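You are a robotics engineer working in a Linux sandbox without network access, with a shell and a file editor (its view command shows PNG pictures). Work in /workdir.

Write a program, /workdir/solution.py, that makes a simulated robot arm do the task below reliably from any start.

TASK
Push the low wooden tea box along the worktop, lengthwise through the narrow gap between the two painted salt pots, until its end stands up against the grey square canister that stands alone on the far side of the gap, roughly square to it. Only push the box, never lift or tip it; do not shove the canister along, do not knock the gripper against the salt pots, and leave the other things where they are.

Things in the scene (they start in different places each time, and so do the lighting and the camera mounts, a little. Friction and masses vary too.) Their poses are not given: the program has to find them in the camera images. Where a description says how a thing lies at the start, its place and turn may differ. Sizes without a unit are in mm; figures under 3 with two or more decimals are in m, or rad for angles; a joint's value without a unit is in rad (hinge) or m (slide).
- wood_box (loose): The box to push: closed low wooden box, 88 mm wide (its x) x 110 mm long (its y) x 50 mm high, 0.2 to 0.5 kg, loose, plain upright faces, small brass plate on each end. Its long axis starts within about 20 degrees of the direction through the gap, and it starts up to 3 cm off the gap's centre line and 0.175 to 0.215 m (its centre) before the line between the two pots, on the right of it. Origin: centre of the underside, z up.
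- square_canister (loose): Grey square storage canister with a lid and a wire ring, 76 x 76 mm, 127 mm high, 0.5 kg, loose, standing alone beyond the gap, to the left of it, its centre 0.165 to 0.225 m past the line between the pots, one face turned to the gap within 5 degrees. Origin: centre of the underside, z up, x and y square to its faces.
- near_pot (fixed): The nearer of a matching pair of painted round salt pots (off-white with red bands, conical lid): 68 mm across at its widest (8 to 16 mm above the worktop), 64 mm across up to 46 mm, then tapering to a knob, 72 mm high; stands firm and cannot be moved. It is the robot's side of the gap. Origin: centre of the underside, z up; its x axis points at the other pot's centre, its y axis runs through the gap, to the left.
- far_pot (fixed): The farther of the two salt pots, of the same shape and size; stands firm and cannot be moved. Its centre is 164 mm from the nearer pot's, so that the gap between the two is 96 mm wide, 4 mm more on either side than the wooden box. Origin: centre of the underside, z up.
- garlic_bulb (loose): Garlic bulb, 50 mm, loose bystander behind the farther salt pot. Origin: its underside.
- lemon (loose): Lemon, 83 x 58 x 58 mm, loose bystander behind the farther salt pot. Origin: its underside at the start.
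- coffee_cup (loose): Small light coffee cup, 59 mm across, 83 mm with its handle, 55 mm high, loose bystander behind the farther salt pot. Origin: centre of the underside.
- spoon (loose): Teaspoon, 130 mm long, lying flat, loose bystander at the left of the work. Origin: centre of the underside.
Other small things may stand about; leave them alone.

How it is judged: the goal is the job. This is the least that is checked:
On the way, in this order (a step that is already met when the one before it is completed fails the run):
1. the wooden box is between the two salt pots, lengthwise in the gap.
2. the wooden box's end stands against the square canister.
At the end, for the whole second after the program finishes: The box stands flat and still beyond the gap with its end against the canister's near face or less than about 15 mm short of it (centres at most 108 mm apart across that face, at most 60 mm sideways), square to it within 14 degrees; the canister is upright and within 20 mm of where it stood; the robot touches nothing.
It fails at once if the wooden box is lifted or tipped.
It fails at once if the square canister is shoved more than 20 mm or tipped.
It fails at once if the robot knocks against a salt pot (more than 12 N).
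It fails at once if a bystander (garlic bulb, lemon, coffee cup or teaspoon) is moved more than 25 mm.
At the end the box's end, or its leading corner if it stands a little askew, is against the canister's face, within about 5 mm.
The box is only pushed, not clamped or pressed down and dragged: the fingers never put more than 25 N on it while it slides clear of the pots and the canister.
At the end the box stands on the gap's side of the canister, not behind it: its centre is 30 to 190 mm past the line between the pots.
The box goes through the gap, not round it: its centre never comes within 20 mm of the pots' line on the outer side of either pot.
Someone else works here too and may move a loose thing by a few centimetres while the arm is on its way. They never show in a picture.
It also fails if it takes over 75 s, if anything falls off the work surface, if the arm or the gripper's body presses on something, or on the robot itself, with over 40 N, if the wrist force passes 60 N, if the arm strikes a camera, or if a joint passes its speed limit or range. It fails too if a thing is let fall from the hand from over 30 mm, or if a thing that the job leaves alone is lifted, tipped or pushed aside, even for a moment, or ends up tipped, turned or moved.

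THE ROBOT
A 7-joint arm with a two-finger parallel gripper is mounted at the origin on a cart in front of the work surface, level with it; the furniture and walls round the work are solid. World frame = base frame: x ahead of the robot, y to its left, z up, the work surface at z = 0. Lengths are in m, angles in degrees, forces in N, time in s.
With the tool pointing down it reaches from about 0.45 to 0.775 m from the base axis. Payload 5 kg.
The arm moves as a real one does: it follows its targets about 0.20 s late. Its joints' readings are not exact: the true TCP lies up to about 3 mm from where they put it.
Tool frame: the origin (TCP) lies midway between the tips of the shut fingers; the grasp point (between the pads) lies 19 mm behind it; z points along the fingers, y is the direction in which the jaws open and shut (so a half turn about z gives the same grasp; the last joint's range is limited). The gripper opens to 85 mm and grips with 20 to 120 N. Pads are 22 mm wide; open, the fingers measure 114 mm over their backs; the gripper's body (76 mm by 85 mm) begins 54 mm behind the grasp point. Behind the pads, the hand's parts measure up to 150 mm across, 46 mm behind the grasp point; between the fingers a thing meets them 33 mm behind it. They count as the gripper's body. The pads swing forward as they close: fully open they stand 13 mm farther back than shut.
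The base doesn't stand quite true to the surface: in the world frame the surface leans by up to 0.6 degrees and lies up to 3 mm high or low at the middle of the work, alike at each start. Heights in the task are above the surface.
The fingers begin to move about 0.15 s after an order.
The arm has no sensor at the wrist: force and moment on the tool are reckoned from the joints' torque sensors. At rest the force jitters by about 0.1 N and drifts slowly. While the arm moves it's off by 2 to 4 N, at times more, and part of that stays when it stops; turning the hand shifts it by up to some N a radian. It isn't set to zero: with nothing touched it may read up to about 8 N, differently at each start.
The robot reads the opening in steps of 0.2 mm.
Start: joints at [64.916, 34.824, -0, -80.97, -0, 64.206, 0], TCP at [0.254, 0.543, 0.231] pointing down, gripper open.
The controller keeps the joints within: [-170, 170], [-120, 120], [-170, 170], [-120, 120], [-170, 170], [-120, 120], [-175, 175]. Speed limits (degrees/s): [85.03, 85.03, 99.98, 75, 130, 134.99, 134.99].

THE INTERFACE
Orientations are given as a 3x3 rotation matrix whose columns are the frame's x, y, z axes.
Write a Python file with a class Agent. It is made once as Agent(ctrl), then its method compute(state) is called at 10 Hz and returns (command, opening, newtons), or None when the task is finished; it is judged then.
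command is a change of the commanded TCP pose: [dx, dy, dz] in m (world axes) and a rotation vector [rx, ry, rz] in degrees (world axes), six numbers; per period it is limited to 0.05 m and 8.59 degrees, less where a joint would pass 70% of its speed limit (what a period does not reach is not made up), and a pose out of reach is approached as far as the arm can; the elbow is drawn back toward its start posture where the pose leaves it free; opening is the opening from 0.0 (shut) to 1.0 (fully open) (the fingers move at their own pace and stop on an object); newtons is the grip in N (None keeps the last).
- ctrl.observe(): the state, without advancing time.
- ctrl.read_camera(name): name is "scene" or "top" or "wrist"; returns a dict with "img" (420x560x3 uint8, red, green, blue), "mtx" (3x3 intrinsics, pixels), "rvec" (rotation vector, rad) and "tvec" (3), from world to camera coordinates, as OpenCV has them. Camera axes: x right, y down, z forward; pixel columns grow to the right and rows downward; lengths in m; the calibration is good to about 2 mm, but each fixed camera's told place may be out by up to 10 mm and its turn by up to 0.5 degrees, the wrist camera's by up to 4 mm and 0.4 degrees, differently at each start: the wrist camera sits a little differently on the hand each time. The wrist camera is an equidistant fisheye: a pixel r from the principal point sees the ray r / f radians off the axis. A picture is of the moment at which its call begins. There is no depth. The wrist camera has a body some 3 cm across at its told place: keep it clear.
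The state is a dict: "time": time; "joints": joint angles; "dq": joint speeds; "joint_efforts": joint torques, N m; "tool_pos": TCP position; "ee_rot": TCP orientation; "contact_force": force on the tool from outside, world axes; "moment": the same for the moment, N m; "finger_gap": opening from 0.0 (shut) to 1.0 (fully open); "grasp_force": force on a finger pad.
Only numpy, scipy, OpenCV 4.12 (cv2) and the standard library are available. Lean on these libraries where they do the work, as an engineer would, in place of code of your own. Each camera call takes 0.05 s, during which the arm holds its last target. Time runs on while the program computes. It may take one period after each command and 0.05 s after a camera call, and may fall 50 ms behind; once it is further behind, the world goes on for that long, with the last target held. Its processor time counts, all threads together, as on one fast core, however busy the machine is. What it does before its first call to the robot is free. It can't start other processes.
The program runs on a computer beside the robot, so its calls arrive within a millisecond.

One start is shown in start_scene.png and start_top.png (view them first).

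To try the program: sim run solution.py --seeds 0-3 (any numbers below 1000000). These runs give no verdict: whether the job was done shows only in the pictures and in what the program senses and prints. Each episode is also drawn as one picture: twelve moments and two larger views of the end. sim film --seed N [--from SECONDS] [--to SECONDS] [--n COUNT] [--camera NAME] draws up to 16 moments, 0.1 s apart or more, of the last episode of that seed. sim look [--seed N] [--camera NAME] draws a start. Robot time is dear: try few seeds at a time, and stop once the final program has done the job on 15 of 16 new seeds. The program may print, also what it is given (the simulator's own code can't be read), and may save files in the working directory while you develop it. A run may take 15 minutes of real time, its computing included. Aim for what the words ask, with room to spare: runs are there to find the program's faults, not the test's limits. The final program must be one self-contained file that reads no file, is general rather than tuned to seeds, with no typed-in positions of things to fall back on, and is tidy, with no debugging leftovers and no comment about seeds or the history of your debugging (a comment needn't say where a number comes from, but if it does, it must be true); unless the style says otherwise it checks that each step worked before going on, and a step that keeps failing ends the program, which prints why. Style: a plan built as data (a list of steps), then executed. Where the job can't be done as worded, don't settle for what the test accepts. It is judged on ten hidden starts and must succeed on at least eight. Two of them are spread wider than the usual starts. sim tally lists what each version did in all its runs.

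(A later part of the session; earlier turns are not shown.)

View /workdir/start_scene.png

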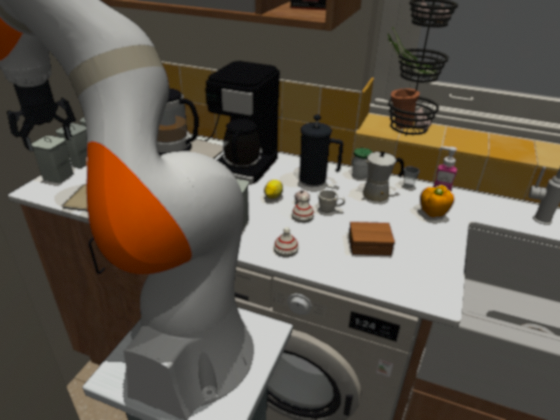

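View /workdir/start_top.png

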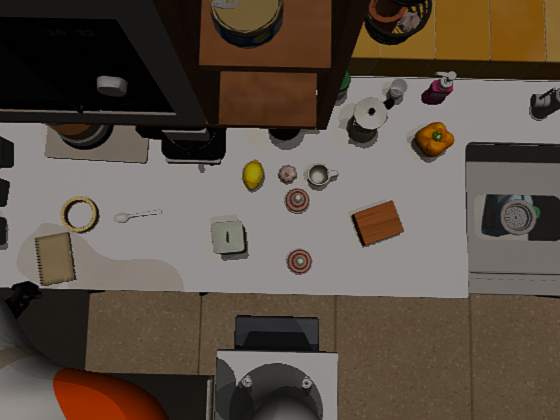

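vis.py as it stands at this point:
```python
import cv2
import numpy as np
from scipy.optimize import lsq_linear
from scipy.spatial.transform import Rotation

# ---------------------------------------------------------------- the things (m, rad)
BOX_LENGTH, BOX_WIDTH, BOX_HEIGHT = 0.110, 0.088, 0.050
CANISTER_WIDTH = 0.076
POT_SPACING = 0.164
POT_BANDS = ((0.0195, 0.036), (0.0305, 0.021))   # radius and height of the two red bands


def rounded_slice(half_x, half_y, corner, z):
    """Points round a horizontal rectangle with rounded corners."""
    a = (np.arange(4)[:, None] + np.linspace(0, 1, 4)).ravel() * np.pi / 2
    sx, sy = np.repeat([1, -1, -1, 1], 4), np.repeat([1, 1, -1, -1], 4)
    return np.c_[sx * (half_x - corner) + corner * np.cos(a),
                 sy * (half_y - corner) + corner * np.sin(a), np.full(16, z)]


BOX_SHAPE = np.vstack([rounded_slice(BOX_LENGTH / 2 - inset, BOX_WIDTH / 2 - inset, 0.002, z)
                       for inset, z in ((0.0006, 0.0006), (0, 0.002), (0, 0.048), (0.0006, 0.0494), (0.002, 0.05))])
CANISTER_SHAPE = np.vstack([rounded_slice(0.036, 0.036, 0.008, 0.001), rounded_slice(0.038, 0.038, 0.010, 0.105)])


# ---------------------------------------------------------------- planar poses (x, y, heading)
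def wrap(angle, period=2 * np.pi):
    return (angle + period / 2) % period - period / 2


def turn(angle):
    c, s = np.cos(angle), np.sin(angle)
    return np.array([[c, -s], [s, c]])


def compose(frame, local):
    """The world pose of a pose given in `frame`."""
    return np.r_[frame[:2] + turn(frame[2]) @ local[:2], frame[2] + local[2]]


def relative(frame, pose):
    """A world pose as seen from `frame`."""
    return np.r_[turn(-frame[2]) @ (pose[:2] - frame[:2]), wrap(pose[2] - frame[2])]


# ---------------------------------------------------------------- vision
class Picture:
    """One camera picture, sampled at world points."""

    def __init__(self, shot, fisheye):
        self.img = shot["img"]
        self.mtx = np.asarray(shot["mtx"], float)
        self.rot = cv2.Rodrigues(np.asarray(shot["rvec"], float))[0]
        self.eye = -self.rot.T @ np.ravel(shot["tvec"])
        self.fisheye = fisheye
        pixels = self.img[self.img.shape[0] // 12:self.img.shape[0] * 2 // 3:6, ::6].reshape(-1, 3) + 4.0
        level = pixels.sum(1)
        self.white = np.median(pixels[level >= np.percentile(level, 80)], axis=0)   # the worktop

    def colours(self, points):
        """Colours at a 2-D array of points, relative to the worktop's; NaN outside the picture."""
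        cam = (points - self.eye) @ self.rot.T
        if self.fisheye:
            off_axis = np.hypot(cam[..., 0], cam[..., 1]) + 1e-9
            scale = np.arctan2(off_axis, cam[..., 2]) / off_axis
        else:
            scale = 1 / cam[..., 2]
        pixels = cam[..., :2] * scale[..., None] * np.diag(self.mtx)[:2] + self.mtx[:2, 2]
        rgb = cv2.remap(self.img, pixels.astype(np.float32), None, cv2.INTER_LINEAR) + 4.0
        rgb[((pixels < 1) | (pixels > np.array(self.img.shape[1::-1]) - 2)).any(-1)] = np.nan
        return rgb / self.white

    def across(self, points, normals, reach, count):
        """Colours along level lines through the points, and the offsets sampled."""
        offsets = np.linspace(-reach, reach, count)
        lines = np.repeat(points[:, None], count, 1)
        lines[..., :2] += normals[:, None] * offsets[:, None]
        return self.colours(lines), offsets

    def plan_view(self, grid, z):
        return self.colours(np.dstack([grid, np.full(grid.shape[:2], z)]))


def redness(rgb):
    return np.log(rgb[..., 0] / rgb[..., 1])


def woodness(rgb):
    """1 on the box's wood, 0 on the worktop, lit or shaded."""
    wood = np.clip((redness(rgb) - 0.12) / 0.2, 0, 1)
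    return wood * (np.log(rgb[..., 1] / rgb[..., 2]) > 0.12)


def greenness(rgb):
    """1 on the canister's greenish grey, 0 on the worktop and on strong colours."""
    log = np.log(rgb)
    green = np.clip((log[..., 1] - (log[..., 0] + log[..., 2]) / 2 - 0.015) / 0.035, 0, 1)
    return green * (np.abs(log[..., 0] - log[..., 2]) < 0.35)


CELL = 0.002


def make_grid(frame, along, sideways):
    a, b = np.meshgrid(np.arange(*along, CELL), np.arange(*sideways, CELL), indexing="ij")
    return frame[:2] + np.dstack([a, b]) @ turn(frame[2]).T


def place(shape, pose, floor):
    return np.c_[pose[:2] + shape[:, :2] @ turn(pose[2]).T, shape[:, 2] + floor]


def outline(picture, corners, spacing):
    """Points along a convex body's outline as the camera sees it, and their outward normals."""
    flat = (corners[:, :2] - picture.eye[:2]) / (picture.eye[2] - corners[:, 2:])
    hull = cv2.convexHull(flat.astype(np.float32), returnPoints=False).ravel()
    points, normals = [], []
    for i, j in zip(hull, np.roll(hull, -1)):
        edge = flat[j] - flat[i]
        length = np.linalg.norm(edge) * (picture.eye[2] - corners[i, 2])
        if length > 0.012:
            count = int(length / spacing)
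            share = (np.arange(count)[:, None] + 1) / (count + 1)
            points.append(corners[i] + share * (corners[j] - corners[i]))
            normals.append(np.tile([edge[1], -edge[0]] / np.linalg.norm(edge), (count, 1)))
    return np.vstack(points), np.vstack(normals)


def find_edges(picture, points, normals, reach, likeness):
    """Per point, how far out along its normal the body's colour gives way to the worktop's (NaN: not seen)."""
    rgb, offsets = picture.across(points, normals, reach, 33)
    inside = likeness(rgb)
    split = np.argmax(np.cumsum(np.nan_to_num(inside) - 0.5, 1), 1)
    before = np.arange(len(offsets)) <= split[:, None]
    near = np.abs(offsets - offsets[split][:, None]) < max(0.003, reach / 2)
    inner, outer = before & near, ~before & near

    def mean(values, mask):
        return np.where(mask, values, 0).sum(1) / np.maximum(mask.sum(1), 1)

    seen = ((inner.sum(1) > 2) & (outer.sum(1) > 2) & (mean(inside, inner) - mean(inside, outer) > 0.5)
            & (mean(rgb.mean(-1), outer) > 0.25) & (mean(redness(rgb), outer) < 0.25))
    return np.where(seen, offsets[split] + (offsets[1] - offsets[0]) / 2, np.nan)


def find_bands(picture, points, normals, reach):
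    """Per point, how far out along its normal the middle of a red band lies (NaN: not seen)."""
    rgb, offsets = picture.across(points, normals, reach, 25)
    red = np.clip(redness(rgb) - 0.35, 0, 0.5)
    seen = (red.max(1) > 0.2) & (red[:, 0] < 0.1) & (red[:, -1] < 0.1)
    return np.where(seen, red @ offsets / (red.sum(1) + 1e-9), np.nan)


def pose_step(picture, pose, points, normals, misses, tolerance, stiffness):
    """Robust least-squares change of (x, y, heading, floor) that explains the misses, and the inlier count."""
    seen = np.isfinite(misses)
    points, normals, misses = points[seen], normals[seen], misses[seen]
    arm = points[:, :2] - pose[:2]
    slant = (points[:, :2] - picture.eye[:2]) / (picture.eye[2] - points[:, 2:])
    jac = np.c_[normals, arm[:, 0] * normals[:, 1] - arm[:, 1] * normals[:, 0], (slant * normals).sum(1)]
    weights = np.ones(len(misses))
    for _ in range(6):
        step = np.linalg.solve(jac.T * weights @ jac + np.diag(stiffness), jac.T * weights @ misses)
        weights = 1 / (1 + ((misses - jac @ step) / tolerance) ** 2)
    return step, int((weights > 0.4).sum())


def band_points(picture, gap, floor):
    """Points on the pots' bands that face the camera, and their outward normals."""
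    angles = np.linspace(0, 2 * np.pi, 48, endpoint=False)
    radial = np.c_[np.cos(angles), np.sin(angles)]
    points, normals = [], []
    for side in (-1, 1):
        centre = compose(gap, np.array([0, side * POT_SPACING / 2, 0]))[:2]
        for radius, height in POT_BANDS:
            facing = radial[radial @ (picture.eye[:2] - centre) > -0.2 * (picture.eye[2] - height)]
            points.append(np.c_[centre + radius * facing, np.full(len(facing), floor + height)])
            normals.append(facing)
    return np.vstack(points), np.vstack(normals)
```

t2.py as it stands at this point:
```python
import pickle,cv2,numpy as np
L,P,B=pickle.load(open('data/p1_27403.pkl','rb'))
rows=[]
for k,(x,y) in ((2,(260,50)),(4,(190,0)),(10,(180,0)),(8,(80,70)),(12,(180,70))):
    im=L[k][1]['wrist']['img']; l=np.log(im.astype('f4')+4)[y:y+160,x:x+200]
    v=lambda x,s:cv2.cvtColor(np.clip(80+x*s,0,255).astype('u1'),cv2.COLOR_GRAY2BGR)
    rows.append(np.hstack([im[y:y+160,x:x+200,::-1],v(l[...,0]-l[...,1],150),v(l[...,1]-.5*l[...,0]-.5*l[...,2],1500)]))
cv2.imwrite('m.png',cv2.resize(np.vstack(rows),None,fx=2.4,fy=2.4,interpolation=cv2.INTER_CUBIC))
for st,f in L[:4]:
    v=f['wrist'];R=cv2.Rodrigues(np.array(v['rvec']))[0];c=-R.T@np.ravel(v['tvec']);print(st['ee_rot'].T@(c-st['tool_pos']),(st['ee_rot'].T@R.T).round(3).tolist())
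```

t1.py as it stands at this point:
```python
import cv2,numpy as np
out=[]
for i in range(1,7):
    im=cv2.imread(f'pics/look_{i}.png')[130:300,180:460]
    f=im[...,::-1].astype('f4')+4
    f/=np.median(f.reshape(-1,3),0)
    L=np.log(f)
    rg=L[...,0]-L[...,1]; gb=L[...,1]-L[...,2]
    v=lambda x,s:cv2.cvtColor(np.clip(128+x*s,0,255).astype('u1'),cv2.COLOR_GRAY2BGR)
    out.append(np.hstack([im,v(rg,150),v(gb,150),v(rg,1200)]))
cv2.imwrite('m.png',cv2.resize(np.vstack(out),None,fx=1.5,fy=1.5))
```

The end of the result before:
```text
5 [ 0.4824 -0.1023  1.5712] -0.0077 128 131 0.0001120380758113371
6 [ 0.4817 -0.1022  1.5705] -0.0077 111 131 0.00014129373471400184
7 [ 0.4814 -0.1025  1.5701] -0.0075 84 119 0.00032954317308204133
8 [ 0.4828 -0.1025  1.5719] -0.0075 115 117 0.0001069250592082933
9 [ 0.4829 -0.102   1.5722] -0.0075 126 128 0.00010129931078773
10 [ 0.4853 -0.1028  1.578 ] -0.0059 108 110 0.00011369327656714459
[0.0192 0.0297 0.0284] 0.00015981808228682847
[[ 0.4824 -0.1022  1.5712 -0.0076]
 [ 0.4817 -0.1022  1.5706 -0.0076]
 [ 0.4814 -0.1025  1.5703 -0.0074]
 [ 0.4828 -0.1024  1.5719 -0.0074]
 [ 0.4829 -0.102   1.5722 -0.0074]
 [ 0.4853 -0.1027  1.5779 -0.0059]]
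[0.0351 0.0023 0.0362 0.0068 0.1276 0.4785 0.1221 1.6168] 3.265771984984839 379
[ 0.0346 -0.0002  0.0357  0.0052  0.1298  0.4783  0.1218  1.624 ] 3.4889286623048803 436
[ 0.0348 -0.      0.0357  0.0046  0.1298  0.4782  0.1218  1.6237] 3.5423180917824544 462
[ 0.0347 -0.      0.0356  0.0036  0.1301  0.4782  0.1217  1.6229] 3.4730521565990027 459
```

```bash
cd /workdir; cat >> cal2.py <<'E'
def pix(pic,P):
    cam=(P-pic.eye)@pic.rot.T; o=np.hypot(cam[:,0],cam[:,1]); s=np.arctan2(o,cam[:,2])/o if pic.fisheye else 1/cam[:,2]
    return cam[:,:2]*s[:,None]*pic.mtx[0,0]+pic.mtx[:2,2]
out=[]
for pic,q in Q[:3]:
    im=cv2.resize(pic.img[...,::-1],None,fx=3,fy=3)
    for p in pix(pic,q): cv2.circle(im,tuple((p*3+1).astype(int)),2,(0,0,255),-1)
    for p in pix(pic,place(shp(x),x[5:],FL)): cv2.circle(im,tuple((p*3+1).astype(int)),2,(255,0,0),-1)
    g=cv2.resize((greenness((pic.img+4.)/pic.white)*255).astype('u1'),None,fx=3,fy=3)
    out.append(np.vstack([im[:650,650:1300],cv2.cvtColor(g,cv2.COLOR_GRAY2BGR)[:650,650:1300]]))
cv2.imwrite('m.png',np.hstack(out))
E
python3 cal2.py >/dev/null
```

View /workdir/m.png

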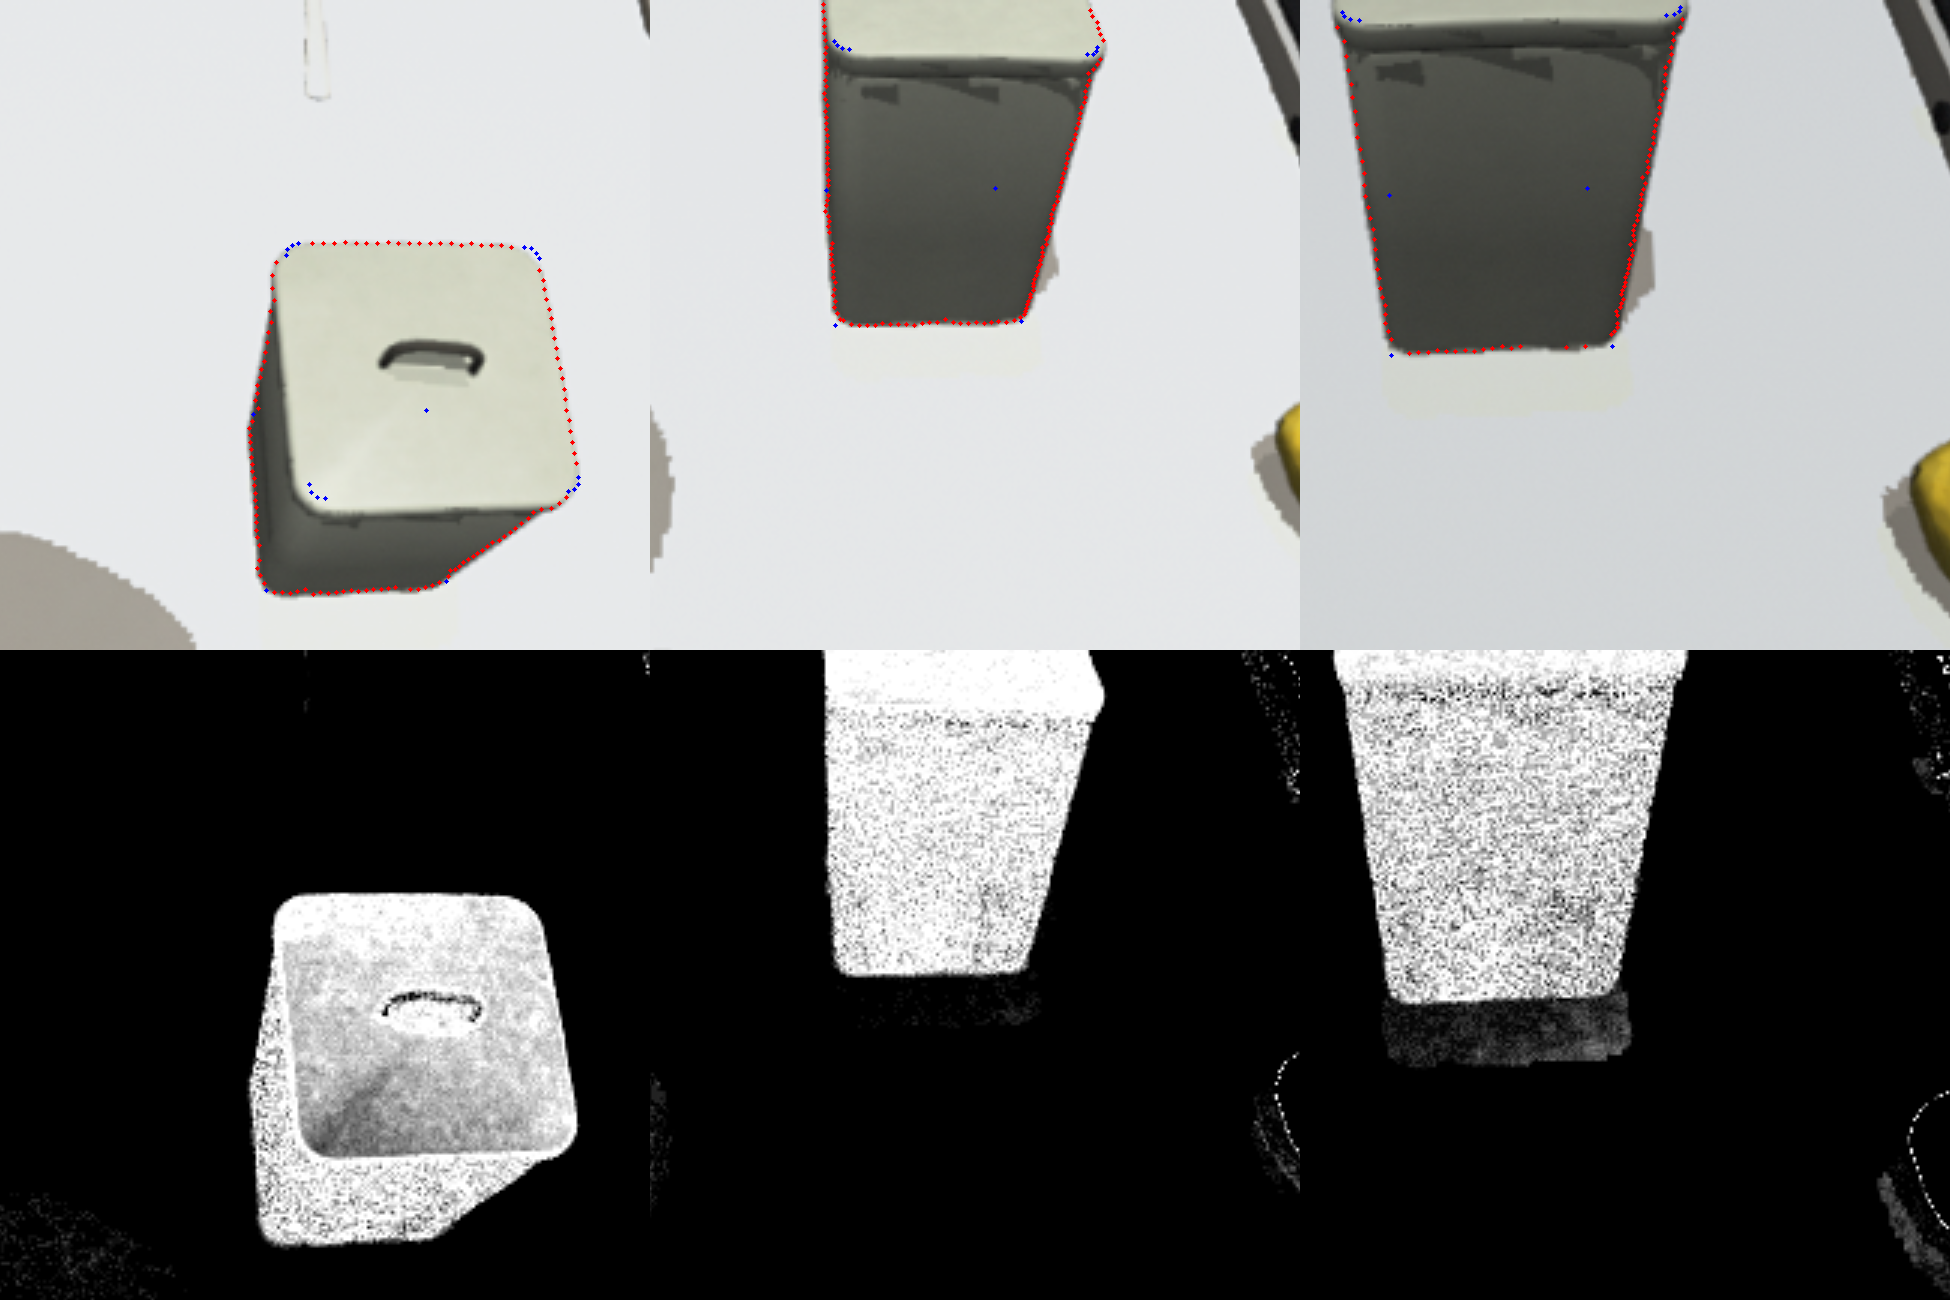

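```bash
cd /workdir; cat >> cal2.py <<'E'
from scipy.spatial import ConvexHull
def parts(x): return [np.vstack([rounded_slice(x[0],x[0],x[1],z) for z in (.001,x[4]-.004)]),np.vstack([rounded_slice(x[2],x[2],x[3],z) for z in (x[4]-.006,x[4])])]
def res(x):
    o=[]
    for i,(pic,q) in enumerate(Q):
        f=lambda c:((c[:,:2]-pic.eye[:2])/(pic.eye[2]-c[:,2:])*1000)
        d=[]
        for s in parts(x):
            E=ConvexHull(f(place(s,x[5:8]+np.r_[x[8+2*i:10+2*i],0],x[-1]))).equations; d.append((f(q)@E[:,:2].T+E[:,2]).max(1))
        o.append(np.min(d,0))
    return np.r_[np.concatenate(o),x[8:-1]*2000,(x[-1]+.008)*3000]
x=least_squares(res,np.r_[.036,.008,.038,.01,.12,.478,.122,1.62,np.zeros(10),-.007],loss='soft_l1',f_scale=1,x_scale=.01).x;print(x,res(x).std())
E
python3 cal2.py | tail -3
```

```text
[ 0.0347 -0.      0.0356  0.0036  0.1301  0.4782  0.1217  1.6229] 3.4730521565990027 459
[ 0.0356  0.0078  0.0372  0.0104  0.1255  0.4788  0.1193  1.6248 -0.0023  0.0006  0.0002 -0.0002 -0.0005  0.0001  0.001  -0.0002  0.0002 -0.0001
 -0.0012] 1.8639683534553682
```

```bash
cd /workdir; cat > solution.py <<'E'
"""Push the tea box between the two salt pots and up against the canister.

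The top camera finds the things and watches the canister; the wrist camera measures the box against
the pots.  If the box starts too far askew, the shut fingers first nudge its side.  Then two spread
fingertips push its rear end, steered by a small predictive controller.  PLAN lists the steps.

Planar poses are (x, y, heading) in m and rad.  The gap's frame lies midway between the pots with its
x axis through the gap; the box's x axis is its long one, pointing the way it is to go.
"""
from collections import namedtuple

import cv2
import numpy as np
from scipy.optimize import lsq_linear
from scipy.spatial.transform import Rotation

cv2.setNumThreads(1)

# ---------------------------------------------------------------- the plan
# A step that fails lifts the hand and resumes at `retry_from`; its `tries`-th failure ends the program.
Step = namedtuple("Step", "action retry_from tries")
PLAN = [
    Step("survey", "survey", 3),
    Step("cross_over", "cross_over", 1),
    Step("measure_gap", "measure_gap", 3),
    Step("measure_box", "measure_box", 3),
    Step("line_up", "measure_box", 4),
    Step("get_behind_box", "measure_box", 3),
    Step("push_through_gap", "measure_box", 3),
    Step("close_up", "measure_box", 3),
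    Step("withdraw", "withdraw", 2),
    Step("check_result", "measure_box", 3),
]
TIME_LIMIT = 72.0

# ---------------------------------------------------------------- the things
BOX_LENGTH, BOX_WIDTH, BOX_HEIGHT = 0.110, 0.088, 0.050
CANISTER_WIDTH, CANISTER_HEIGHT = 0.076, 0.127
POT_SPACING = 0.164
POT_BANDS = ((0.0192, 0.043), (0.0297, 0.0284))     # radius and height of the two red bands

# ---------------------------------------------------------------- the hand
PERIOD = 0.1
LEAN = np.radians(25)       # the hand leans back: the tips touch first and the cameras see past it
PUSH_OPENING = 0.5          # spread enough to steer the box, narrow enough to follow it through the gap
TIP_AHEAD = 0.009           # the pads' leading edge, ahead of the TCP
FINGER_BACK = 0.008         # a shut pad's back, beside the TCP
PUSH_Z, NUDGE_Z, HOVER_Z, LOOK_Z, CROSS_Z = 0.027, 0.031, 0.085, 0.12, 0.21
CROSS_RADIUS = 0.47         # the high crossing stays this near the base, clear of the wall cabinet
STANDOFF = 0.016            # the fingers come down this far from the box
FORCE_LIMIT = 15.0

# ---------------------------------------------------------------- pushing
GYRATION_SQ = (BOX_LENGTH ** 2 + BOX_WIDTH ** 2) / 4    # of the friction, all borne at the corners
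LEVER = BOX_LENGTH / 2
STEERING = (0.25, 0.020)        # most sideways slip per m; farthest shift of the force toward one finger
EASY_STEERING = (0.12, 0.010)   # a push is begun only if this much steering would do
GAP_ENTRY = -0.075              # the box's centre when its front corners come between the pots
STOP_SHORT = 0.010              # the push pauses this far from the canister


class StepFailed(Exception):
    pass


def require(condition, reason):
    if not condition:
        raise StepFailed(reason)


# ---------------------------------------------------------------- planar poses
def wrap(angle, period=2 * np.pi):
    return (angle + period / 2) % period - period / 2


def turn(angle):
    c, s = np.cos(angle), np.sin(angle)
    return np.array([[c, -s], [s, c]])


def compose(frame, local):
    """The world pose of a pose given in `frame`."""
    return np.r_[frame[:2] + turn(frame[2]) @ local[:2], frame[2] + local[2]]


def relative(frame, pose):
    """A world pose as seen from `frame`."""
    return np.r_[turn(-frame[2]) @ (pose[:2] - frame[:2]), wrap(pose[2] - frame[2])]


def distance(a, b):
    return np.linalg.norm(a[:2] - b[:2])


def clearance(box, canister):
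    """How far the leading point of the box's end is from the canister's near face."""
    x, y, heading = relative(canister, box)
    end = np.c_[np.full(23, BOX_LENGTH / 2), np.linspace(-0.5, 0.5, 23) * BOX_WIDTH] @ turn(heading).T + [x, y]
    facing = np.abs(end[:, 1]) <= max(CANISTER_WIDTH / 2, np.abs(end[:, 1]).min())
    return -CANISTER_WIDTH / 2 - end[facing, 0].max()


# ---------------------------------------------------------------- vision
CELL = 0.002    # of the plan views that are searched


class Picture:
    """One camera picture, sampled at world points."""

    def __init__(self, shot, fisheye):
        self.img = shot["img"]
        self.mtx = np.asarray(shot["mtx"], float)
        self.rot = cv2.Rodrigues(np.asarray(shot["rvec"], float))[0]
        self.eye = -self.rot.T @ np.ravel(shot["tvec"])
        self.fisheye = fisheye
        pixels = self.img[::7, ::7].reshape(-1, 3) + 4.0
        level = pixels.sum(1)
        self.white = np.median(pixels[level >= np.percentile(level, 85)], axis=0)   # the worktop

    def colours(self, points):
        """Colours at a 2-D array of points, relative to the worktop's; NaN outside the picture."""
        cam = (points - self.eye) @ self.rot.T
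        if self.fisheye:
            off_axis = np.hypot(cam[..., 0], cam[..., 1]) + 1e-9
            scale = np.arctan2(off_axis, cam[..., 2]) / off_axis
        else:
            scale = 1 / cam[..., 2]
        pixels = cam[..., :2] * scale[..., None] * np.diag(self.mtx)[:2] + self.mtx[:2, 2]
        rgb = cv2.remap(self.img, pixels.astype(np.float32), None, cv2.INTER_LINEAR) + 4.0
        rgb[((pixels < 1) | (pixels > np.array(self.img.shape[1::-1]) - 2)).any(-1)] = np.nan
        return rgb / self.white

    def across(self, points, normals, reach, count):
        """Colours along level lines through the points, and the offsets sampled."""
        offsets = np.linspace(-reach, reach, count)
        lines = np.repeat(points[:, None], count, 1)
        lines[..., :2] += normals[:, None] * offsets[:, None]
        return self.colours(lines), offsets

    def plan_view(self, grid, z, measure):
        """A colour measure over a level grid at height z."""
        rgb = self.colours(np.dstack([grid, np.full(grid.shape[:2], z)]))
        return np.nan_to_num(measure(rgb)).astype(np.float32)


def redness(rgb):
    return np.log(rgb[..., 0] / rgb[..., 1])


def paintness(rgb):
    """Positive on the pots' red paint."""
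    return np.clip(redness(rgb) - np.maximum(np.log(rgb[..., 1] / rgb[..., 2]), 0.1), 0, 0.8)


def woodness(rgb):
    """1 on the box's wood, 0 on the worktop, lit or shaded."""
    return np.clip((redness(rgb) - 0.12) / 0.2, 0, 1) * (np.log(rgb[..., 1] / rgb[..., 2]) > 0.12)


def greenness(rgb):
    """1 on the canister's greenish grey, 0 on the worktop and on strong colours."""
    log = np.log(rgb)
    green = np.clip((log[..., 1] - (log[..., 0] + log[..., 2]) / 2 - 0.015) / 0.035, 0, 1)
    return green * (np.abs(log[..., 0] - log[..., 2]) < 0.35)


def rounded_slice(half_x, half_y, corner, z):
    """Points round a level rectangle with rounded corners."""
    angles = (np.arange(4)[:, None] + np.linspace(0, 1, 4)).ravel() * np.pi / 2
    x = np.repeat([1, -1, -1, 1], 4) * (half_x - corner) + corner * np.cos(angles)
    y = np.repeat([1, 1, -1, -1], 4) * (half_y - corner) + corner * np.sin(angles)
    return np.c_[x, y, np.full(16, z)]


Body = namedtuple("Body", "corners likeness")
BOX = Body(np.vstack([rounded_slice(BOX_LENGTH / 2 - inset, BOX_WIDTH / 2 - inset, 0.002, z)
                      for inset, z in ((0.0006, 0.0006), (0, 0.002), (0, 0.048), (0.0006, 0.0494), (0.002, 0.05))]),
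           woodness)
CANISTER = Body(np.vstack([rounded_slice(0.036, 0.036, 0.008, 0.001), rounded_slice(0.0375, 0.0375, 0.010, 0.123)]),
                greenness)


def make_grid(frame, xs, ys):
    x, y = np.meshgrid(np.arange(*xs, CELL), np.arange(*ys, CELL), indexing="ij")
    return frame[:2] + np.dstack([x, y]) @ turn(frame[2]).T


def outline(picture, body, pose, floor):
    """Points along a convex body's outline as the camera sees it, and their outward normals."""
    corners = np.c_[pose[:2] + body.corners[:, :2] @ turn(pose[2]).T, body.corners[:, 2] + floor]
    flat = (corners[:, :2] - picture.eye[:2]) / (picture.eye[2] - corners[:, 2:])
    hull = cv2.convexHull(flat.astype(np.float32), returnPoints=False).ravel()
    points, normals = [], []
    for i, j in zip(hull, np.roll(hull, -1)):
        edge = flat[j] - flat[i]
        count = int(np.linalg.norm(edge) * (picture.eye[2] - corners[i, 2]) / 0.003)
        if count >= 4:
            share = (np.arange(count)[:, None] + 1) / (count + 1)
            points.append(corners[i] + share * (corners[j] - corners[i]))
            normals.append(np.tile([edge[1], -edge[0]] / np.linalg.norm(edge), (count, 1)))
    return np.vstack(points), np.vstack(normals)


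def band_points(picture, gap, floor):
    """Points on those parts of the pots' bands that the camera sees, and their outward normals."""
    angles = np.linspace(0, 2 * np.pi, 48, endpoint=False)
    radial = np.c_[np.cos(angles), np.sin(angles)]
    points, normals = [], []
    for side in (-1, 1):
        centre = compose(gap, np.array([0, side * POT_SPACING / 2, 0]))[:2]
        for radius, height in POT_BANDS:
            facing = radial[radial @ (picture.eye[:2] - centre) > -0.2 * (picture.eye[2] - height)]
            points.append(np.c_[centre + radius * facing, np.full(len(facing), floor + height)])
            normals.append(facing)
    return np.vstack(points), np.vstack(normals)


def find_edges(picture, points, normals, reach, likeness):
    """Per point, how far out along its normal the body gives way to the worktop (NaN: not seen)."""
    rgb, offsets = picture.across(points, normals, reach, 33)
    inside = likeness(rgb)
    split = np.argmax(np.cumsum(np.nan_to_num(inside) - 0.5, 1), 1)
    before = np.arange(len(offsets)) <= split[:, None]
    near = np.abs(offsets - offsets[split][:, None]) < max(0.003, reach * 0.6)
    inner, outer = before & near, ~before & near

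    def mean(values, mask):
        return np.where(mask, values, 0).sum(1) / np.maximum(mask.sum(1), 1)

    seen = ((inner.sum(1) > 2) & (outer.sum(1) > 2) & (mean(inside, inner) - mean(inside, outer) > 0.45)
            & (mean(rgb.mean(-1), outer) > 0.22) & (mean(redness(rgb), outer) < 0.25))
    return np.where(seen, offsets[split] + (offsets[1] - offsets[0]) / 2, np.nan)


def find_bands(picture, points, normals, reach):
    """Per point, how far out along its normal the middle of a red band lies (NaN: not seen)."""
    rgb, offsets = picture.across(points, normals, reach, 25)
    red = np.clip(redness(rgb) - 0.35, 0, 0.5)
    seen = (paintness(rgb).max(1) > 0.35) & (red[:, 0] < 0.1) & (red[:, -1] < 0.1)
    return np.where(seen, red @ offsets / (red.sum(1) + 1e-9), np.nan)


def pose_step(picture, pose, points, normals, misses, tolerance, stiffness):
    """Robust least-squares change of (x, y, heading, floor, outline size), and which points agree with it."""
    arm = points[:, :2] - pose[:2]
    slant = (points[:, :2] - picture.eye[:2]) / (picture.eye[2] - points[:, 2:])
    jac = np.c_[normals, arm[:, 0] * normals[:, 1] - arm[:, 1] * normals[:, 0],
                (slant * normals).sum(1), np.ones(len(points))]
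    seen = np.isfinite(misses)
    misses, weights = np.nan_to_num(misses), seen * 1.0
    for _ in range(6):
        step = np.linalg.solve(jac.T * weights @ jac + np.diag(stiffness), jac.T * weights @ misses)
        weights = seen / (1 + ((misses - jac @ step) / tolerance) ** 2)
    return step, weights > 0.4


def fit_body(picture, body, pose, floor, reaches):
    """Refine a body's pose on its outline; None unless a side and an end, or both sides, support it."""
    stiffness = [0.05, 0.05, 1e-4, 1e6, 20 if picture.fisheye else 0.5]
    for reach in reaches:
        points, normals = outline(picture, body, pose, floor)
        misses = find_edges(picture, points, normals, reach, body.likeness)
        step, agree = pose_step(picture, pose, points, normals, misses, reach / 6, stiffness)
        pose = pose + step[:3]
    local = normals[agree] @ turn(pose[2])
    sides = (np.abs(local[:, 1]) > 0.9).sum()
    return pose if agree.sum() >= 30 and sides >= 8 else None


def fit_gap(picture, gap, floor, reaches):
    """Refine the gap's pose and the worktop's height on the pots' bands; None unless both pots show."""
    stiffness = [0.05, 0.05, 1e-4, 0.05 if picture.fisheye else 1e6, 1e6]
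    for reach in reaches:
        points, normals = band_points(picture, gap, floor)
        misses = find_bands(picture, points, normals, reach)
        step, agree = pose_step(picture, gap, points, normals, misses, reach / 6, stiffness)
        gap, floor = gap + step[:3], floor + step[3]
    near_side = (points[agree, :2] - gap[:2]) @ turn(gap[2])[:, 1] > 0
    return (gap, floor) if min(near_side.sum(), (~near_side).sum()) >= 18 else None


def search_gap(picture, grid):
    """The gap's rough pose: the best pair of red-ringed things at the pots' spacing; None if there is none."""
    radii = np.hypot(*np.mgrid[-20:21, -20:21]) * CELL
    score = 0
    for radius, height in POT_BANDS:
        ring, flanks = np.exp(-((radii - radius) / 0.002) ** 2), np.exp(-((radii - radius) / 0.006) ** 2)
        kernel = ring / ring.sum() - flanks / flanks.sum()
        score = score + cv2.filter2D(picture.plan_view(grid, height, paintness), -1, kernel)
    peaks = (score == cv2.dilate(score, np.ones((15, 15)))) & (score > 0.04)
    spots = grid[peaks][np.argsort(-score[peaks])[:6]]
    for i, first in enumerate(spots):
        for second in spots[:i]:
            if abs(distance(first, second) - POT_SPACING) < 0.014:
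                near, far = sorted((first, second), key=lambda spot: spot[0])
                return np.r_[(near + far) / 2, np.arctan2(*(far - near)[::-1]) + np.pi / 2]
    return None


def search_box(picture, grid, floor, heading):
    """The box's pose, from the patch of wood nearest to its size; None if there is none."""
    wood = (picture.plan_view(grid, floor + BOX_HEIGHT, woodness) > 0.6).astype(np.uint8)
    count, labels = cv2.connectedComponents(cv2.morphologyEx(wood, cv2.MORPH_OPEN, np.ones((5, 5))))
    candidates = []
    for label in range(1, count):
        patch = grid[labels == label]
        centre, size, angle = cv2.minAreaRect(patch.astype(np.float32))
        misfit = np.abs(np.sort(size) - [BOX_WIDTH, BOX_LENGTH]).max()
        if misfit < 0.035 and len(patch) * CELL ** 2 > 0.6 * BOX_WIDTH * BOX_LENGTH:
            candidates.append((misfit, *centre, heading + wrap(np.radians(angle) - heading, np.pi / 2)))
    for _, *pose in sorted(candidates):
        pose = fit_body(picture, BOX, np.array(pose), floor, (0.02, 0.012, 0.008, 0.008))
        if pose is not None:
            return pose
    return None


def search_canister(picture, gap):
    """The canister's pose, from the greenest lid-sized square beyond the gap; None if there is none."""
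    grid = make_grid(gap, (0.07, 0.33), (-0.13, 0.13))
    green = picture.plan_view(grid, CANISTER_HEIGHT, lambda rgb: greenness(rgb) * (rgb.mean(-1) > 0.15))
    size = round(CANISTER_WIDTH / CELL)
    _, best, _, (column, row) = cv2.minMaxLoc(cv2.blur(green, (size, size), borderType=cv2.BORDER_CONSTANT))
    if best < 0.45:
        return None
    return fit_body(picture, CANISTER, np.r_[grid[row, column], gap[2]], 0, (0.015, 0.01, 0.008, 0.008))


def far_rim_offsets(picture, canister):
    """Where the lid's far rim lies, point by point, beyond where the given pose puts it."""
    rim = np.c_[np.full(25, CANISTER_WIDTH / 2), np.linspace(-0.026, 0.026, 25)] @ turn(canister[2]).T
    points = np.c_[canister[:2] + rim, np.full(25, CANISTER.corners[:, 2].max())]
    return find_edges(picture, points, np.tile(turn(canister[2])[:, 0], (25, 1)), 0.008, greenness)


# ---------------------------------------------------------------- the mechanics of pushing
def axis_miss(x, y, heading):
    """How far beside the middle of the gap the box's long axis crosses the pots' line."""
    return y - x * np.tan(heading)


def steer(box, limits):
    """Plan a two-finger push of a box, given in the frame of its lane through the gap.

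    The box stays flush with both fingers while the force falls between them, at an offset of
    GYRATION_SQ * curvature + LEVER * slip.  Returns the slip and curvature to use now, and the worst
    axis miss and heading expected while the box is between the pots.
    """
    stride = 0.015
    count = int(np.clip(-box[0] / stride + 2, 4, 18))
    x = box[0] + stride * np.arange(1, count + 1)
    slip, offset = np.eye(count, 2 * count), np.eye(count, 2 * count, count)
    curvature = (offset - LEVER * slip) / GYRATION_SQ
    heading = np.cumsum(curvature, 0) * stride
    miss = np.cumsum(slip - (x - stride / 2)[:, None] * curvature, 0) * stride
    miss_now = axis_miss(*box)
    between = x > GAP_ENTRY - stride
    miss_weight = np.where(between & (x < LEVER + stride), 1 / 0.001, 1 / 0.008)
    heading_weight = np.where(between, 1 / 0.04, 1 / 0.25)
    bound = np.repeat(limits, count)
    controls = lsq_linear(
        np.vstack([miss * miss_weight[:, None], heading * heading_weight[:, None], slip / 0.12, offset / 0.012]),
        np.r_[-miss_now * miss_weight, -box[2] * heading_weight, np.zeros(2 * count)],
        (-bound, bound), method="bvls").x
    inside = x >= min(GAP_ENTRY, x[-1])
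    return (controls[0], curvature[0] @ controls,
            np.abs(miss_now + miss @ controls)[inside].max(), np.abs(box[2] + heading @ controls)[inside].max())


def lined_up(box):
    """Whether easy steering from behind takes a box, given in the gap's frame, cleanly through."""
    _, _, miss, heading = steer(box, EASY_STEERING)
    return box[0] > GAP_ENTRY or (miss < 0.0025 and heading < np.radians(9))


def after_nudge(box, side, spot, travel):
    """The box's pose after its long side `side` (+1: left) is pushed in by `travel`, `spot` ahead of its centre."""
    shift = -side * travel / (1 + spot ** 2 / GYRATION_SQ)
    swing = shift * spot / GYRATION_SQ
    return compose(box, np.array([-shift * swing / 2, shift, swing]))


def misalignment(box):
    return (axis_miss(*box) / 0.008) ** 2 + (box[2] / np.radians(7)) ** 2


def choose_nudge(box):
    """The side, spot and travel of the nudge that best lines up a box given in the gap's frame."""
    options = []
    for side in (-1, 1):
        for spot in np.linspace(-0.036, 0.036, 9):
            landing = compose(box, np.array([spot, side * (BOX_WIDTH / 2 + FINGER_BACK + STANDOFF), 0]))
            # Keep off the pots, and farther still off the things that stand behind the far one.
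            if landing[0] < (-0.125 if landing[1] < -POT_SPACING / 2 else -0.075):
                options += [(misalignment(after_nudge(box, side, spot, travel)) + travel / 0.03, side, spot, travel)
                            for travel in np.arange(0.004, 0.1, 0.004)]
    require(options, "there is no room beside the box to line it up")
    return min(options)[1:]


def hand_rotation(heading):
    """Fingers down and leaning back, the wrist camera ahead, the jaws across the heading."""
    return Rotation.from_euler("ZYX", [heading, -LEAN, np.pi])


# ---------------------------------------------------------------- the agent
class Agent:
    def __init__(self, ctrl):
        self.ctrl = ctrl
        self.state = None
        self.position = self.rotation = None    # of the commanded TCP
        self.opening = PUSH_OPENING
        self.rest_force = None
        self.gap = self.box = None              # as the wrist camera places them
        self.floor = 0.0
        self.top_gap = self.top_canister = None  # as the top camera places them
        self.canister_before = None
        self.run = self.execute(PLAN)

    def compute(self, state):
        self.state = state
        return next(self.run, None)

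    def execute(self, plan):
        self.adopt_pose()
        names = [step.action for step in plan]
        failures = dict.fromkeys(names, 0)
        index = 0
        while index < len(plan):
            step = plan[index]
            try:
                for command in getattr(self, step.action)():
                    require(self.state["time"] < TIME_LIMIT, "out of time")
                    push = np.linalg.norm(self.state["contact_force"] - self.rest_force)
                    require(push < FORCE_LIMIT, f"the hand met {push:.0f} N")
                    yield command
                index += 1
            except StepFailed as reason:
                failures[step.action] += 1
                print(f"{self.state['time']:.1f} s: {step.action}: {reason}")
                self.adopt_pose()
                yield from self.lift_off()
                if failures[step.action] >= step.tries or self.state["time"] >= TIME_LIMIT:
                    print(f"Giving up at {step.action}: {reason}")
                    return
                self.adopt_pose()
                index = names.index(step.retry_from)

    # ------------------------------------------------------------ moving
    def adopt_pose(self):
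        """Take the measured pose as the commanded one."""
        self.position = np.array(self.state["tool_pos"])
        self.rotation = Rotation.from_matrix(self.state["ee_rot"])
        self.rest_force = np.array(self.state["contact_force"])

    def commanded_hand(self):
        return self.planar(self.position, self.rotation.as_matrix())

    def measured_hand(self):
        state = self.ctrl.observe()
        return self.planar(state["tool_pos"], state["ee_rot"])

    @staticmethod
    def planar(position, matrix):
        return np.r_[position[:2], np.arctan2(matrix[1][0], matrix[0][0])]

    def command(self, position, rotation):
        change = np.r_[position - self.position, (rotation * self.rotation.inv()).as_rotvec(degrees=True)]
        self.position, self.rotation = position, rotation
        return change, self.opening, 20.0

    def slide(self, hand, z):
        """Command a planar pose at a height above the worktop."""
        return self.command(np.r_[hand[:2], self.floor + z], hand_rotation(hand[2]))

    def hold(self):
        return self.command(self.position, self.rotation)

    def glide(self, hand, z, speed=0.22):
        """Command a smooth straight move."""
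        start, facing = self.position, self.rotation
        shift = np.r_[hand[:2], self.floor + z] - start
        swing = (hand_rotation(hand[2]) * facing.inv()).as_rotvec()
        count = int(np.pi / 2 * max(np.linalg.norm(shift) / speed, np.linalg.norm(swing) / 0.7, 0.2) / PERIOD) + 1
        for share in (1 - np.cos(np.pi * np.arange(1, count + 1) / count)) / 2:
            yield self.command(start + share * shift, Rotation.from_rotvec(share * swing) * facing)

    def settle(self):
        """Wait for the arm to come to rest."""
        for waited in range(12):
            yield self.hold()
            if waited >= 2 and np.abs(self.state["dq"]).max() < 0.4:
                return

    def move(self, hand, z, speed=0.22):
        """Move, come to rest, make up what the controller left out, and check the arrival."""
        for _ in range(3):
            yield from self.glide(hand, z, speed)
            yield from self.settle()
            goal, facing = self.position, self.rotation
            self.adopt_pose()
            if np.linalg.norm(goal - self.position) < 0.002 and (facing * self.rotation.inv()).magnitude() < 0.02:
                return
        raise StepFailed("the arm cannot reach its pose")

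    def lift_off(self, retreat=(-0.008, 0, 0)):
        """If the fingers are down, back them off the box and raise them."""
        if self.position[2] < self.floor + HOVER_Z - 0.01:
            away = compose(self.commanded_hand(), np.array(retreat))
            yield from self.glide(away, self.position[2] - self.floor, 0.06)
            yield from self.glide(away, HOVER_Z, 0.15)
        yield from self.settle()

    def come_down(self, hand, z):
        """Lower the fingers next to the box, watching that it stays where it was seen."""
        yield from self.move(hand, HOVER_Z)
        expected = self.box
        for command in self.glide(hand, z, 0.09):
            self.track_box(self.picture("wrist"), self.box)
            require(distance(self.box, expected) < 0.006, "the box has been moved")
            yield command
        yield from self.settle()
        self.track_box(self.picture("wrist"), self.box)

    # ------------------------------------------------------------ looking
    def picture(self, camera):
        return Picture(self.ctrl.read_camera(camera), fisheye=camera == "wrist")

    def from_top(self, pose):
        """A pose seen by the top camera, carried over to the wrist camera's view by way of the pots."""
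        return compose(self.gap, relative(self.top_gap, pose))

    def to_top(self, pose):
        return compose(self.top_gap, relative(self.gap, pose))

    def track_box(self, picture, expected):
        box = fit_body(picture, BOX, expected, self.floor, (0.01, 0.005, 0.004))
        require(box is not None, "the box is not where it was")
        self.box = box

    def track_gap(self, picture):
        found = fit_gap(picture, self.gap, self.floor, (0.005, 0.005))
        if found is not None and distance(found[0], self.gap) < 0.005:
            self.gap = self.gap + 0.5 * (found[0] - self.gap)
            self.floor += 0.3 * (found[1] - self.floor)

    def track_canister(self, picture):
        """Update the canister's pose; returns whether it was seen."""
        canister = search_canister(picture, self.top_gap)
        if canister is not None:
            self.top_canister = canister
        return canister is not None

    def view_from_top(self):
        """A top picture, with the box in it; both the box and the canister must show."""
        picture = self.picture("top")
        require(self.track_canister(picture), "the canister is not in the top picture")
        box = fit_body(picture, BOX, self.to_top(self.box), 0, (0.015, 0.01, 0.008, 0.008))
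        require(box is not None, "the box is not in the top picture")
        return picture, box

    def lane(self):
        """The line through the middle of the gap that meets the canister's face about squarely."""
        x, y, heading = relative(self.top_gap, self.top_canister)
        heading = np.clip(heading, (y - 0.03) / x, (y + 0.03) / x)
        return compose(self.gap, np.array([0, 0, np.clip(heading, -np.radians(5), np.radians(5))]))

    # ------------------------------------------------------------ the steps
    def survey(self):
        """Find the pots, the box and the canister in the top picture."""
        yield self.hold()
        picture = self.picture("top")
        rough = search_gap(picture, make_grid(np.zeros(3), (0.25, 0.8), (-0.45, 0.35)))
        found = rough is not None and fit_gap(picture, rough, 0, (0.006, 0.006))
        require(found, "the salt pots are not in the top picture")
        self.gap = self.top_gap = found[0]
        self.box = search_box(picture, make_grid(self.gap, (-0.38, 0), (-0.17, 0.17)), 0, self.gap[2])
        require(self.box is not None, "the box is not in the top picture")
        require(self.track_canister(picture), "the canister is not in the top picture")

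    def cross_over(self):
        """Carry the hand high over the canister and the pots."""
        for spot in (self.top_canister, compose(self.gap, np.array([-0.03, 0, 0]))):
            over = spot[:2] * CROSS_RADIUS / np.linalg.norm(spot[:2])
            yield from self.glide(np.r_[over, self.gap[2]], CROSS_Z, 0.4)

    def measure_gap(self):
        yield from self.move(compose(self.gap, np.array([-0.11, 0, 0])), LOOK_Z)
        picture = self.picture("wrist")
        rough = search_gap(picture, make_grid(self.top_gap, (-0.08, 0.08), (-0.16, 0.16)))
        found = rough is not None and fit_gap(picture, rough, self.floor, (0.006, 0.005, 0.005, 0.005))
        require(found, "the salt pots are not in the wrist picture")
        box_in_gap = relative(self.gap, self.box)
        self.gap, self.floor = found
        self.box = compose(self.gap, box_in_gap)

    def measure_box(self):
        """Look at the whole box from behind and above, from farther back if it does not show."""
        for back in (0.08, 0.125):
            above = compose(np.r_[self.box[:2], self.gap[2]], np.array([-back, 0, 0]))
            yield from self.move(above, LOOK_Z)
            picture = self.picture("wrist")
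            box = search_box(picture, make_grid(above, (-0.06, 0.26), (-0.14, 0.14)), self.floor, self.gap[2])
            if box is not None:
                self.track_box(picture, box)
                return
        raise StepFailed("the box is not in the wrist picture")

    def line_up(self):
        """Nudge the box's side until a push from behind can steer it through the gap."""
        for _ in range(3):
            if lined_up(relative(self.gap, self.box)):
                return
            yield from self.nudge(*choose_nudge(relative(self.gap, self.box)))
            yield from self.measure_box()
        require(lined_up(relative(self.gap, self.box)), "the box will not line up with the gap")

    def nudge(self, side, spot, travel):
        """Push one spot of a long side with the back of a shut finger, for as long as that helps."""
        self.opening = 0.0
        stride = 0.004
        touch = np.array([spot, side * (BOX_WIDTH / 2 + FINGER_BACK), 0])
        yield from self.come_down(compose(self.box, touch + [0, side * STANDOFF, 0]), NUDGE_Z)
        for _ in range(int((STANDOFF + 1.5 * travel + 0.02) / stride)):
            hand = self.measured_hand()
            self.track_box(self.picture("wrist"), self.box)
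            # The arm lags: foresee the pose in which the travel already commanded will leave the box.
            lead = relative(self.box, self.commanded_hand())
            room = max(0.0, side * (relative(self.box, hand)[1] - touch[1]) - 0.004)
            pending = side * (relative(self.box, hand)[1] - lead[1]) - room
            box = relative(self.gap, self.box)
            foreseen = after_nudge(box, side, spot, max(pending, 0))
            if misalignment(after_nudge(foreseen, side, spot, stride)) > misalignment(foreseen):
                break
            correction = np.clip(0.2 * (spot - lead[0]), -0.001, 0.001)
            aim = lead + [correction, -side * stride, np.clip(-0.3 * lead[2], -0.03, 0.03)]
            yield self.slide(compose(self.box, aim), NUDGE_Z)
        yield from self.settle()
        self.track_box(self.picture("wrist"), self.box)
        yield from self.lift_off((0, side * 0.012, 0))

    def get_behind_box(self):
        self.opening = PUSH_OPENING
        yield from self.come_down(compose(self.box, np.array([-LEVER - TIP_AHEAD - STANDOFF, 0, 0])), PUSH_Z)
        require(abs(self.state["finger_gap"] - PUSH_OPENING) < 0.08, "the fingers did not spread")

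    def push_through_gap(self):
        """Steer the box along its lane until it is just short of the canister."""
        held = relative(self.commanded_hand(), self.box)
        for cycle in range(200):
            if cycle % 3 == 0:
                self.track_canister(self.picture("top"))
            hand = self.measured_hand()
            picture = self.picture("wrist")
            self.track_gap(picture)
            flush = np.array([max(LEVER + TIP_AHEAD, relative(hand, self.box)[0]), held[1], held[2]])
            self.track_box(picture, compose(hand, flush) if held[0] < LEVER + TIP_AHEAD + 0.006 else self.box)
            held = relative(hand, self.box)
            require(held[0] < LEVER + TIP_AHEAD + STANDOFF + 0.01 and abs(held[1]) < 0.01 and abs(held[2]) < 0.15,
                    "the box has slipped off the fingers")

            # The arm lags: steer from the pose in which the commands so far will leave the box.
            hand = self.commanded_hand()
            touching = held[0] < LEVER + TIP_AHEAD + 0.006
            foreseen = compose(hand, held) if touching else self.box
            remaining = clearance(foreseen, self.from_top(self.top_canister)) - STOP_SHORT
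            if remaining < 0.001:
                yield from self.settle()
                self.track_box(self.picture("wrist"), foreseen)
                require(relative(self.gap, self.box)[0] > 0, "the canister blocks the gap")
                return
            if not touching:
                yield self.slide(compose(hand, np.array([0.003, 0, 0])), PUSH_Z)
                continue
            in_lane = relative(self.lane(), foreseen)
            slip, curvature, miss, _ = steer(in_lane, STEERING)
            require(miss < 0.006 or in_lane[0] > GAP_ENTRY + 0.02, "the box is heading for a pot")
            stride = min(remaining, 0.004)
            aim = compose(foreseen, stride * np.array([1, slip, curvature]))
            # Turn the hand back toward the box's end if one finger is leaving it.
            askew = held[2] - np.clip(held[2], -0.015, 0.015)
            yield self.slide(compose(aim, relative(held, np.array([0, 0, 0.15 * askew]))), PUSH_Z)
        raise StepFailed("the box does not arrive")

    def close_up(self):
        """Creep on until the canister stirs, or the measured clearance is well used up."""
        picture, box = self.view_from_top()
        room = clearance(box, self.top_canister)
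        require(room < STOP_SHORT + 0.012, "the canister has been moved")
        self.canister_before = self.top_canister
        rim = far_rim_offsets(picture, self.canister_before)
        start, stride = self.commanded_hand(), 0.0006
        yield from self.glide(compose(start, np.array([max(room - 0.004, 0), 0, 0])), PUSH_Z, 0.02)
        while relative(start, self.commanded_hand())[0] < room + 0.003:
            yield self.slide(compose(self.commanded_hand(), np.array([stride, 0, 0])), PUSH_Z)
            stir = far_rim_offsets(self.picture("top"), self.canister_before) - rim
            if np.isfinite(stir).sum() >= 8 and np.nanmean(stir) > 0.0004:
                break
        self.box = compose(self.measured_hand(), relative(start, self.box))

    def withdraw(self):
        yield from self.lift_off()
        require(self.state["tool_pos"][2] > self.floor + BOX_HEIGHT + 0.02, "the hand has not come clear")

    def check_result(self):
        yield self.hold()
        _, box = self.view_from_top()
        room = clearance(box, self.top_canister)
        _, sideways, askew = relative(self.top_canister, box)
        report = (f"{room * 1000:.1f} mm from the canister, {sideways * 1000:.0f} mm sideways, "
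                  f"{np.degrees(askew):.1f} degrees askew; the canister gave "
                  f"{distance(self.top_canister, self.canister_before) * 1000:.1f} mm")
        require(room < 0.003 and abs(sideways) < 0.055 and abs(askew) < np.radians(12), f"the box is {report}")
        print(f"Done: the box is {report}.")
E
cat > t3.py <<'E'
from solution import *
import pickle,time
np.set_printoptions(precision=4,suppress=True,linewidth=150)
L,P,B=pickle.load(open('data/p1_27403.pkl','rb'))
sh=L[0][1]['top']
for i in range(0,7):
    s=dict(sh)
    if i: s['img']=np.ascontiguousarray(cv2.imread(f'pics/look_{i}.png')[...,::-1])
    t=time.time();pic=Picture(s,False)
    r=search_gap(pic,make_grid(np.zeros(3),(0.25,0.8),(-0.45,0.35)));g=fit_gap(pic,r,0,(.006,.006))[0];t1=time.time()
    b=search_box(pic,make_grid(g,(-.38,0),(-.17,.17)),0,g[2]);t2=time.time();c=search_canister(pic,g);t3=time.time()
    b=relative(g,b);lu=lined_up(b);t4=time.time();n=choose_nudge(b);t5=time.time()
    print(r,g,b,relative(g,c),lu,np.array(n),after_nudge(b,*n),np.diff([t,t1,t2,t3,t4,t5]))
for k in (5,8,9,10):
    pic=Picture(L[k][1]['wrist'],True);r=search_gap(pic,make_grid(np.array([.475,-.106,1.57]),(-.08,.08),(-.16,.16)));print(r,fit_gap(pic,r,0,(.006,.005,.005,.005)))
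for k in (10,11,12):
    pic=Picture(L[k][1]['wrist'],True);print(search_box(pic,make_grid(np.array([.45,-.36,1.57]),(-.06,.26),(-.14,.14)),-.007,1.57))
print([[int(lined_up(np.array([-.19,y/1e3,np.radians(t)]))) for y in range(-40,41,10)] for t in range(0,25,5)])
E
python3 t3.py
```

```text
[ 0.477  -0.107   1.5831] [ 0.4768 -0.107   1.5774] [-0.1751  0.0257 -0.1849] [0.2222 0.0022 0.0517] True [ 1.    -0.036  0.028] [-0.1774  0.0035 -0.0238] [0.2037 0.0236 0.0221 0.0043 0.0267]
[ 0.482  -0.061   1.8507] [ 0.4809 -0.0606  1.8441] [-0.2186 -0.0045  0.0269] [ 0.2164  0.0081 -0.0185] True [-1.    -0.036  0.004] [-0.2187 -0.0013  0.0038] [0.1322 0.0256 0.0197 0.0012 0.0263]
[ 0.5    -0.163   1.5099] [ 0.5002 -0.1637  1.5105] [-0.1905  0.012  -0.2426] [0.2041 0.0032 0.0339] True [-1.     0.036  0.02 ] [-0.1876  0.0276 -0.1276] [0.1113 0.0259 0.0197 0.0033 0.0266]
[ 0.457  -0.152   1.6936] [ 0.457  -0.1526  1.6912] [-0.2134 -0.0158  0.0106] [0.2009 0.004  0.0797] True [-1.     0.018  0.008] [-0.2136 -0.0083  0.0379] [0.1119 0.0255 0.0185 0.0023 0.0262]
[ 0.477  -0.077   1.5106] [ 0.4771 -0.0771  1.5081] [-0.1974 -0.0238 -0.0151] [ 0.2156  0.0013 -0.0059] True [-1.     0.018  0.016] [-0.1975 -0.0088  0.0394] [0.1102 0.025  0.0195 0.0023 0.0258]
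[ 0.477  -0.107   1.5831] [ 0.4768 -0.107   1.5774] [-0.1751  0.0257 -0.1849] [0.2222 0.0022 0.0517] True [ 1.    -0.036  0.028] [-0.1774  0.0035 -0.0238] [0.1094 0.0244 0.019  0.0022 0.0257]
[ 0.492 -0.131  1.583] [ 0.4918 -0.1313  1.5751] [-0.2109 -0.0119  0.2455] [0.2238 0.0199 0.0309] True [1.    0.036 0.02 ] [-0.2079 -0.0275  0.1305] [0.1105 0.0255 0.0191 0.0029 0.026 ]
[ 0.483 -0.102  1.57 ] (array([ 0.4824, -0.1022,  1.5712]), np.float64(-0.007661162764642643))
[ 0.482 -0.104  1.57 ] (array([ 0.4828, -0.1024,  1.5719]), np.float64(-0.007391031069897771))
[ 0.483 -0.104  1.57 ] (array([ 0.4829, -0.102 ,  1.5721]), np.float64(-0.007432142161541054))
[ 0.485  -0.107   1.5825] (array([ 0.4853, -0.1027,  1.5779]), np.float64(-0.0058702976711415104))
[ 0.4588 -0.2771  1.3883]
[ 0.4598 -0.2762  1.388 ]
[ 0.4594 -0.2764  1.3865]
[[0, 1, 1, 1, 1, 1, 1, 1, 0], [1, 1, 1, 1, 1, 1, 1, 0, 0], [1, 1, 1, 1, 1, 0, 0, 0, 0], [1, 1, 1, 0, 0, 0, 0, 0, 0], [1, 1, 0, 0, 0, 0, 0, 0, 0]]
```

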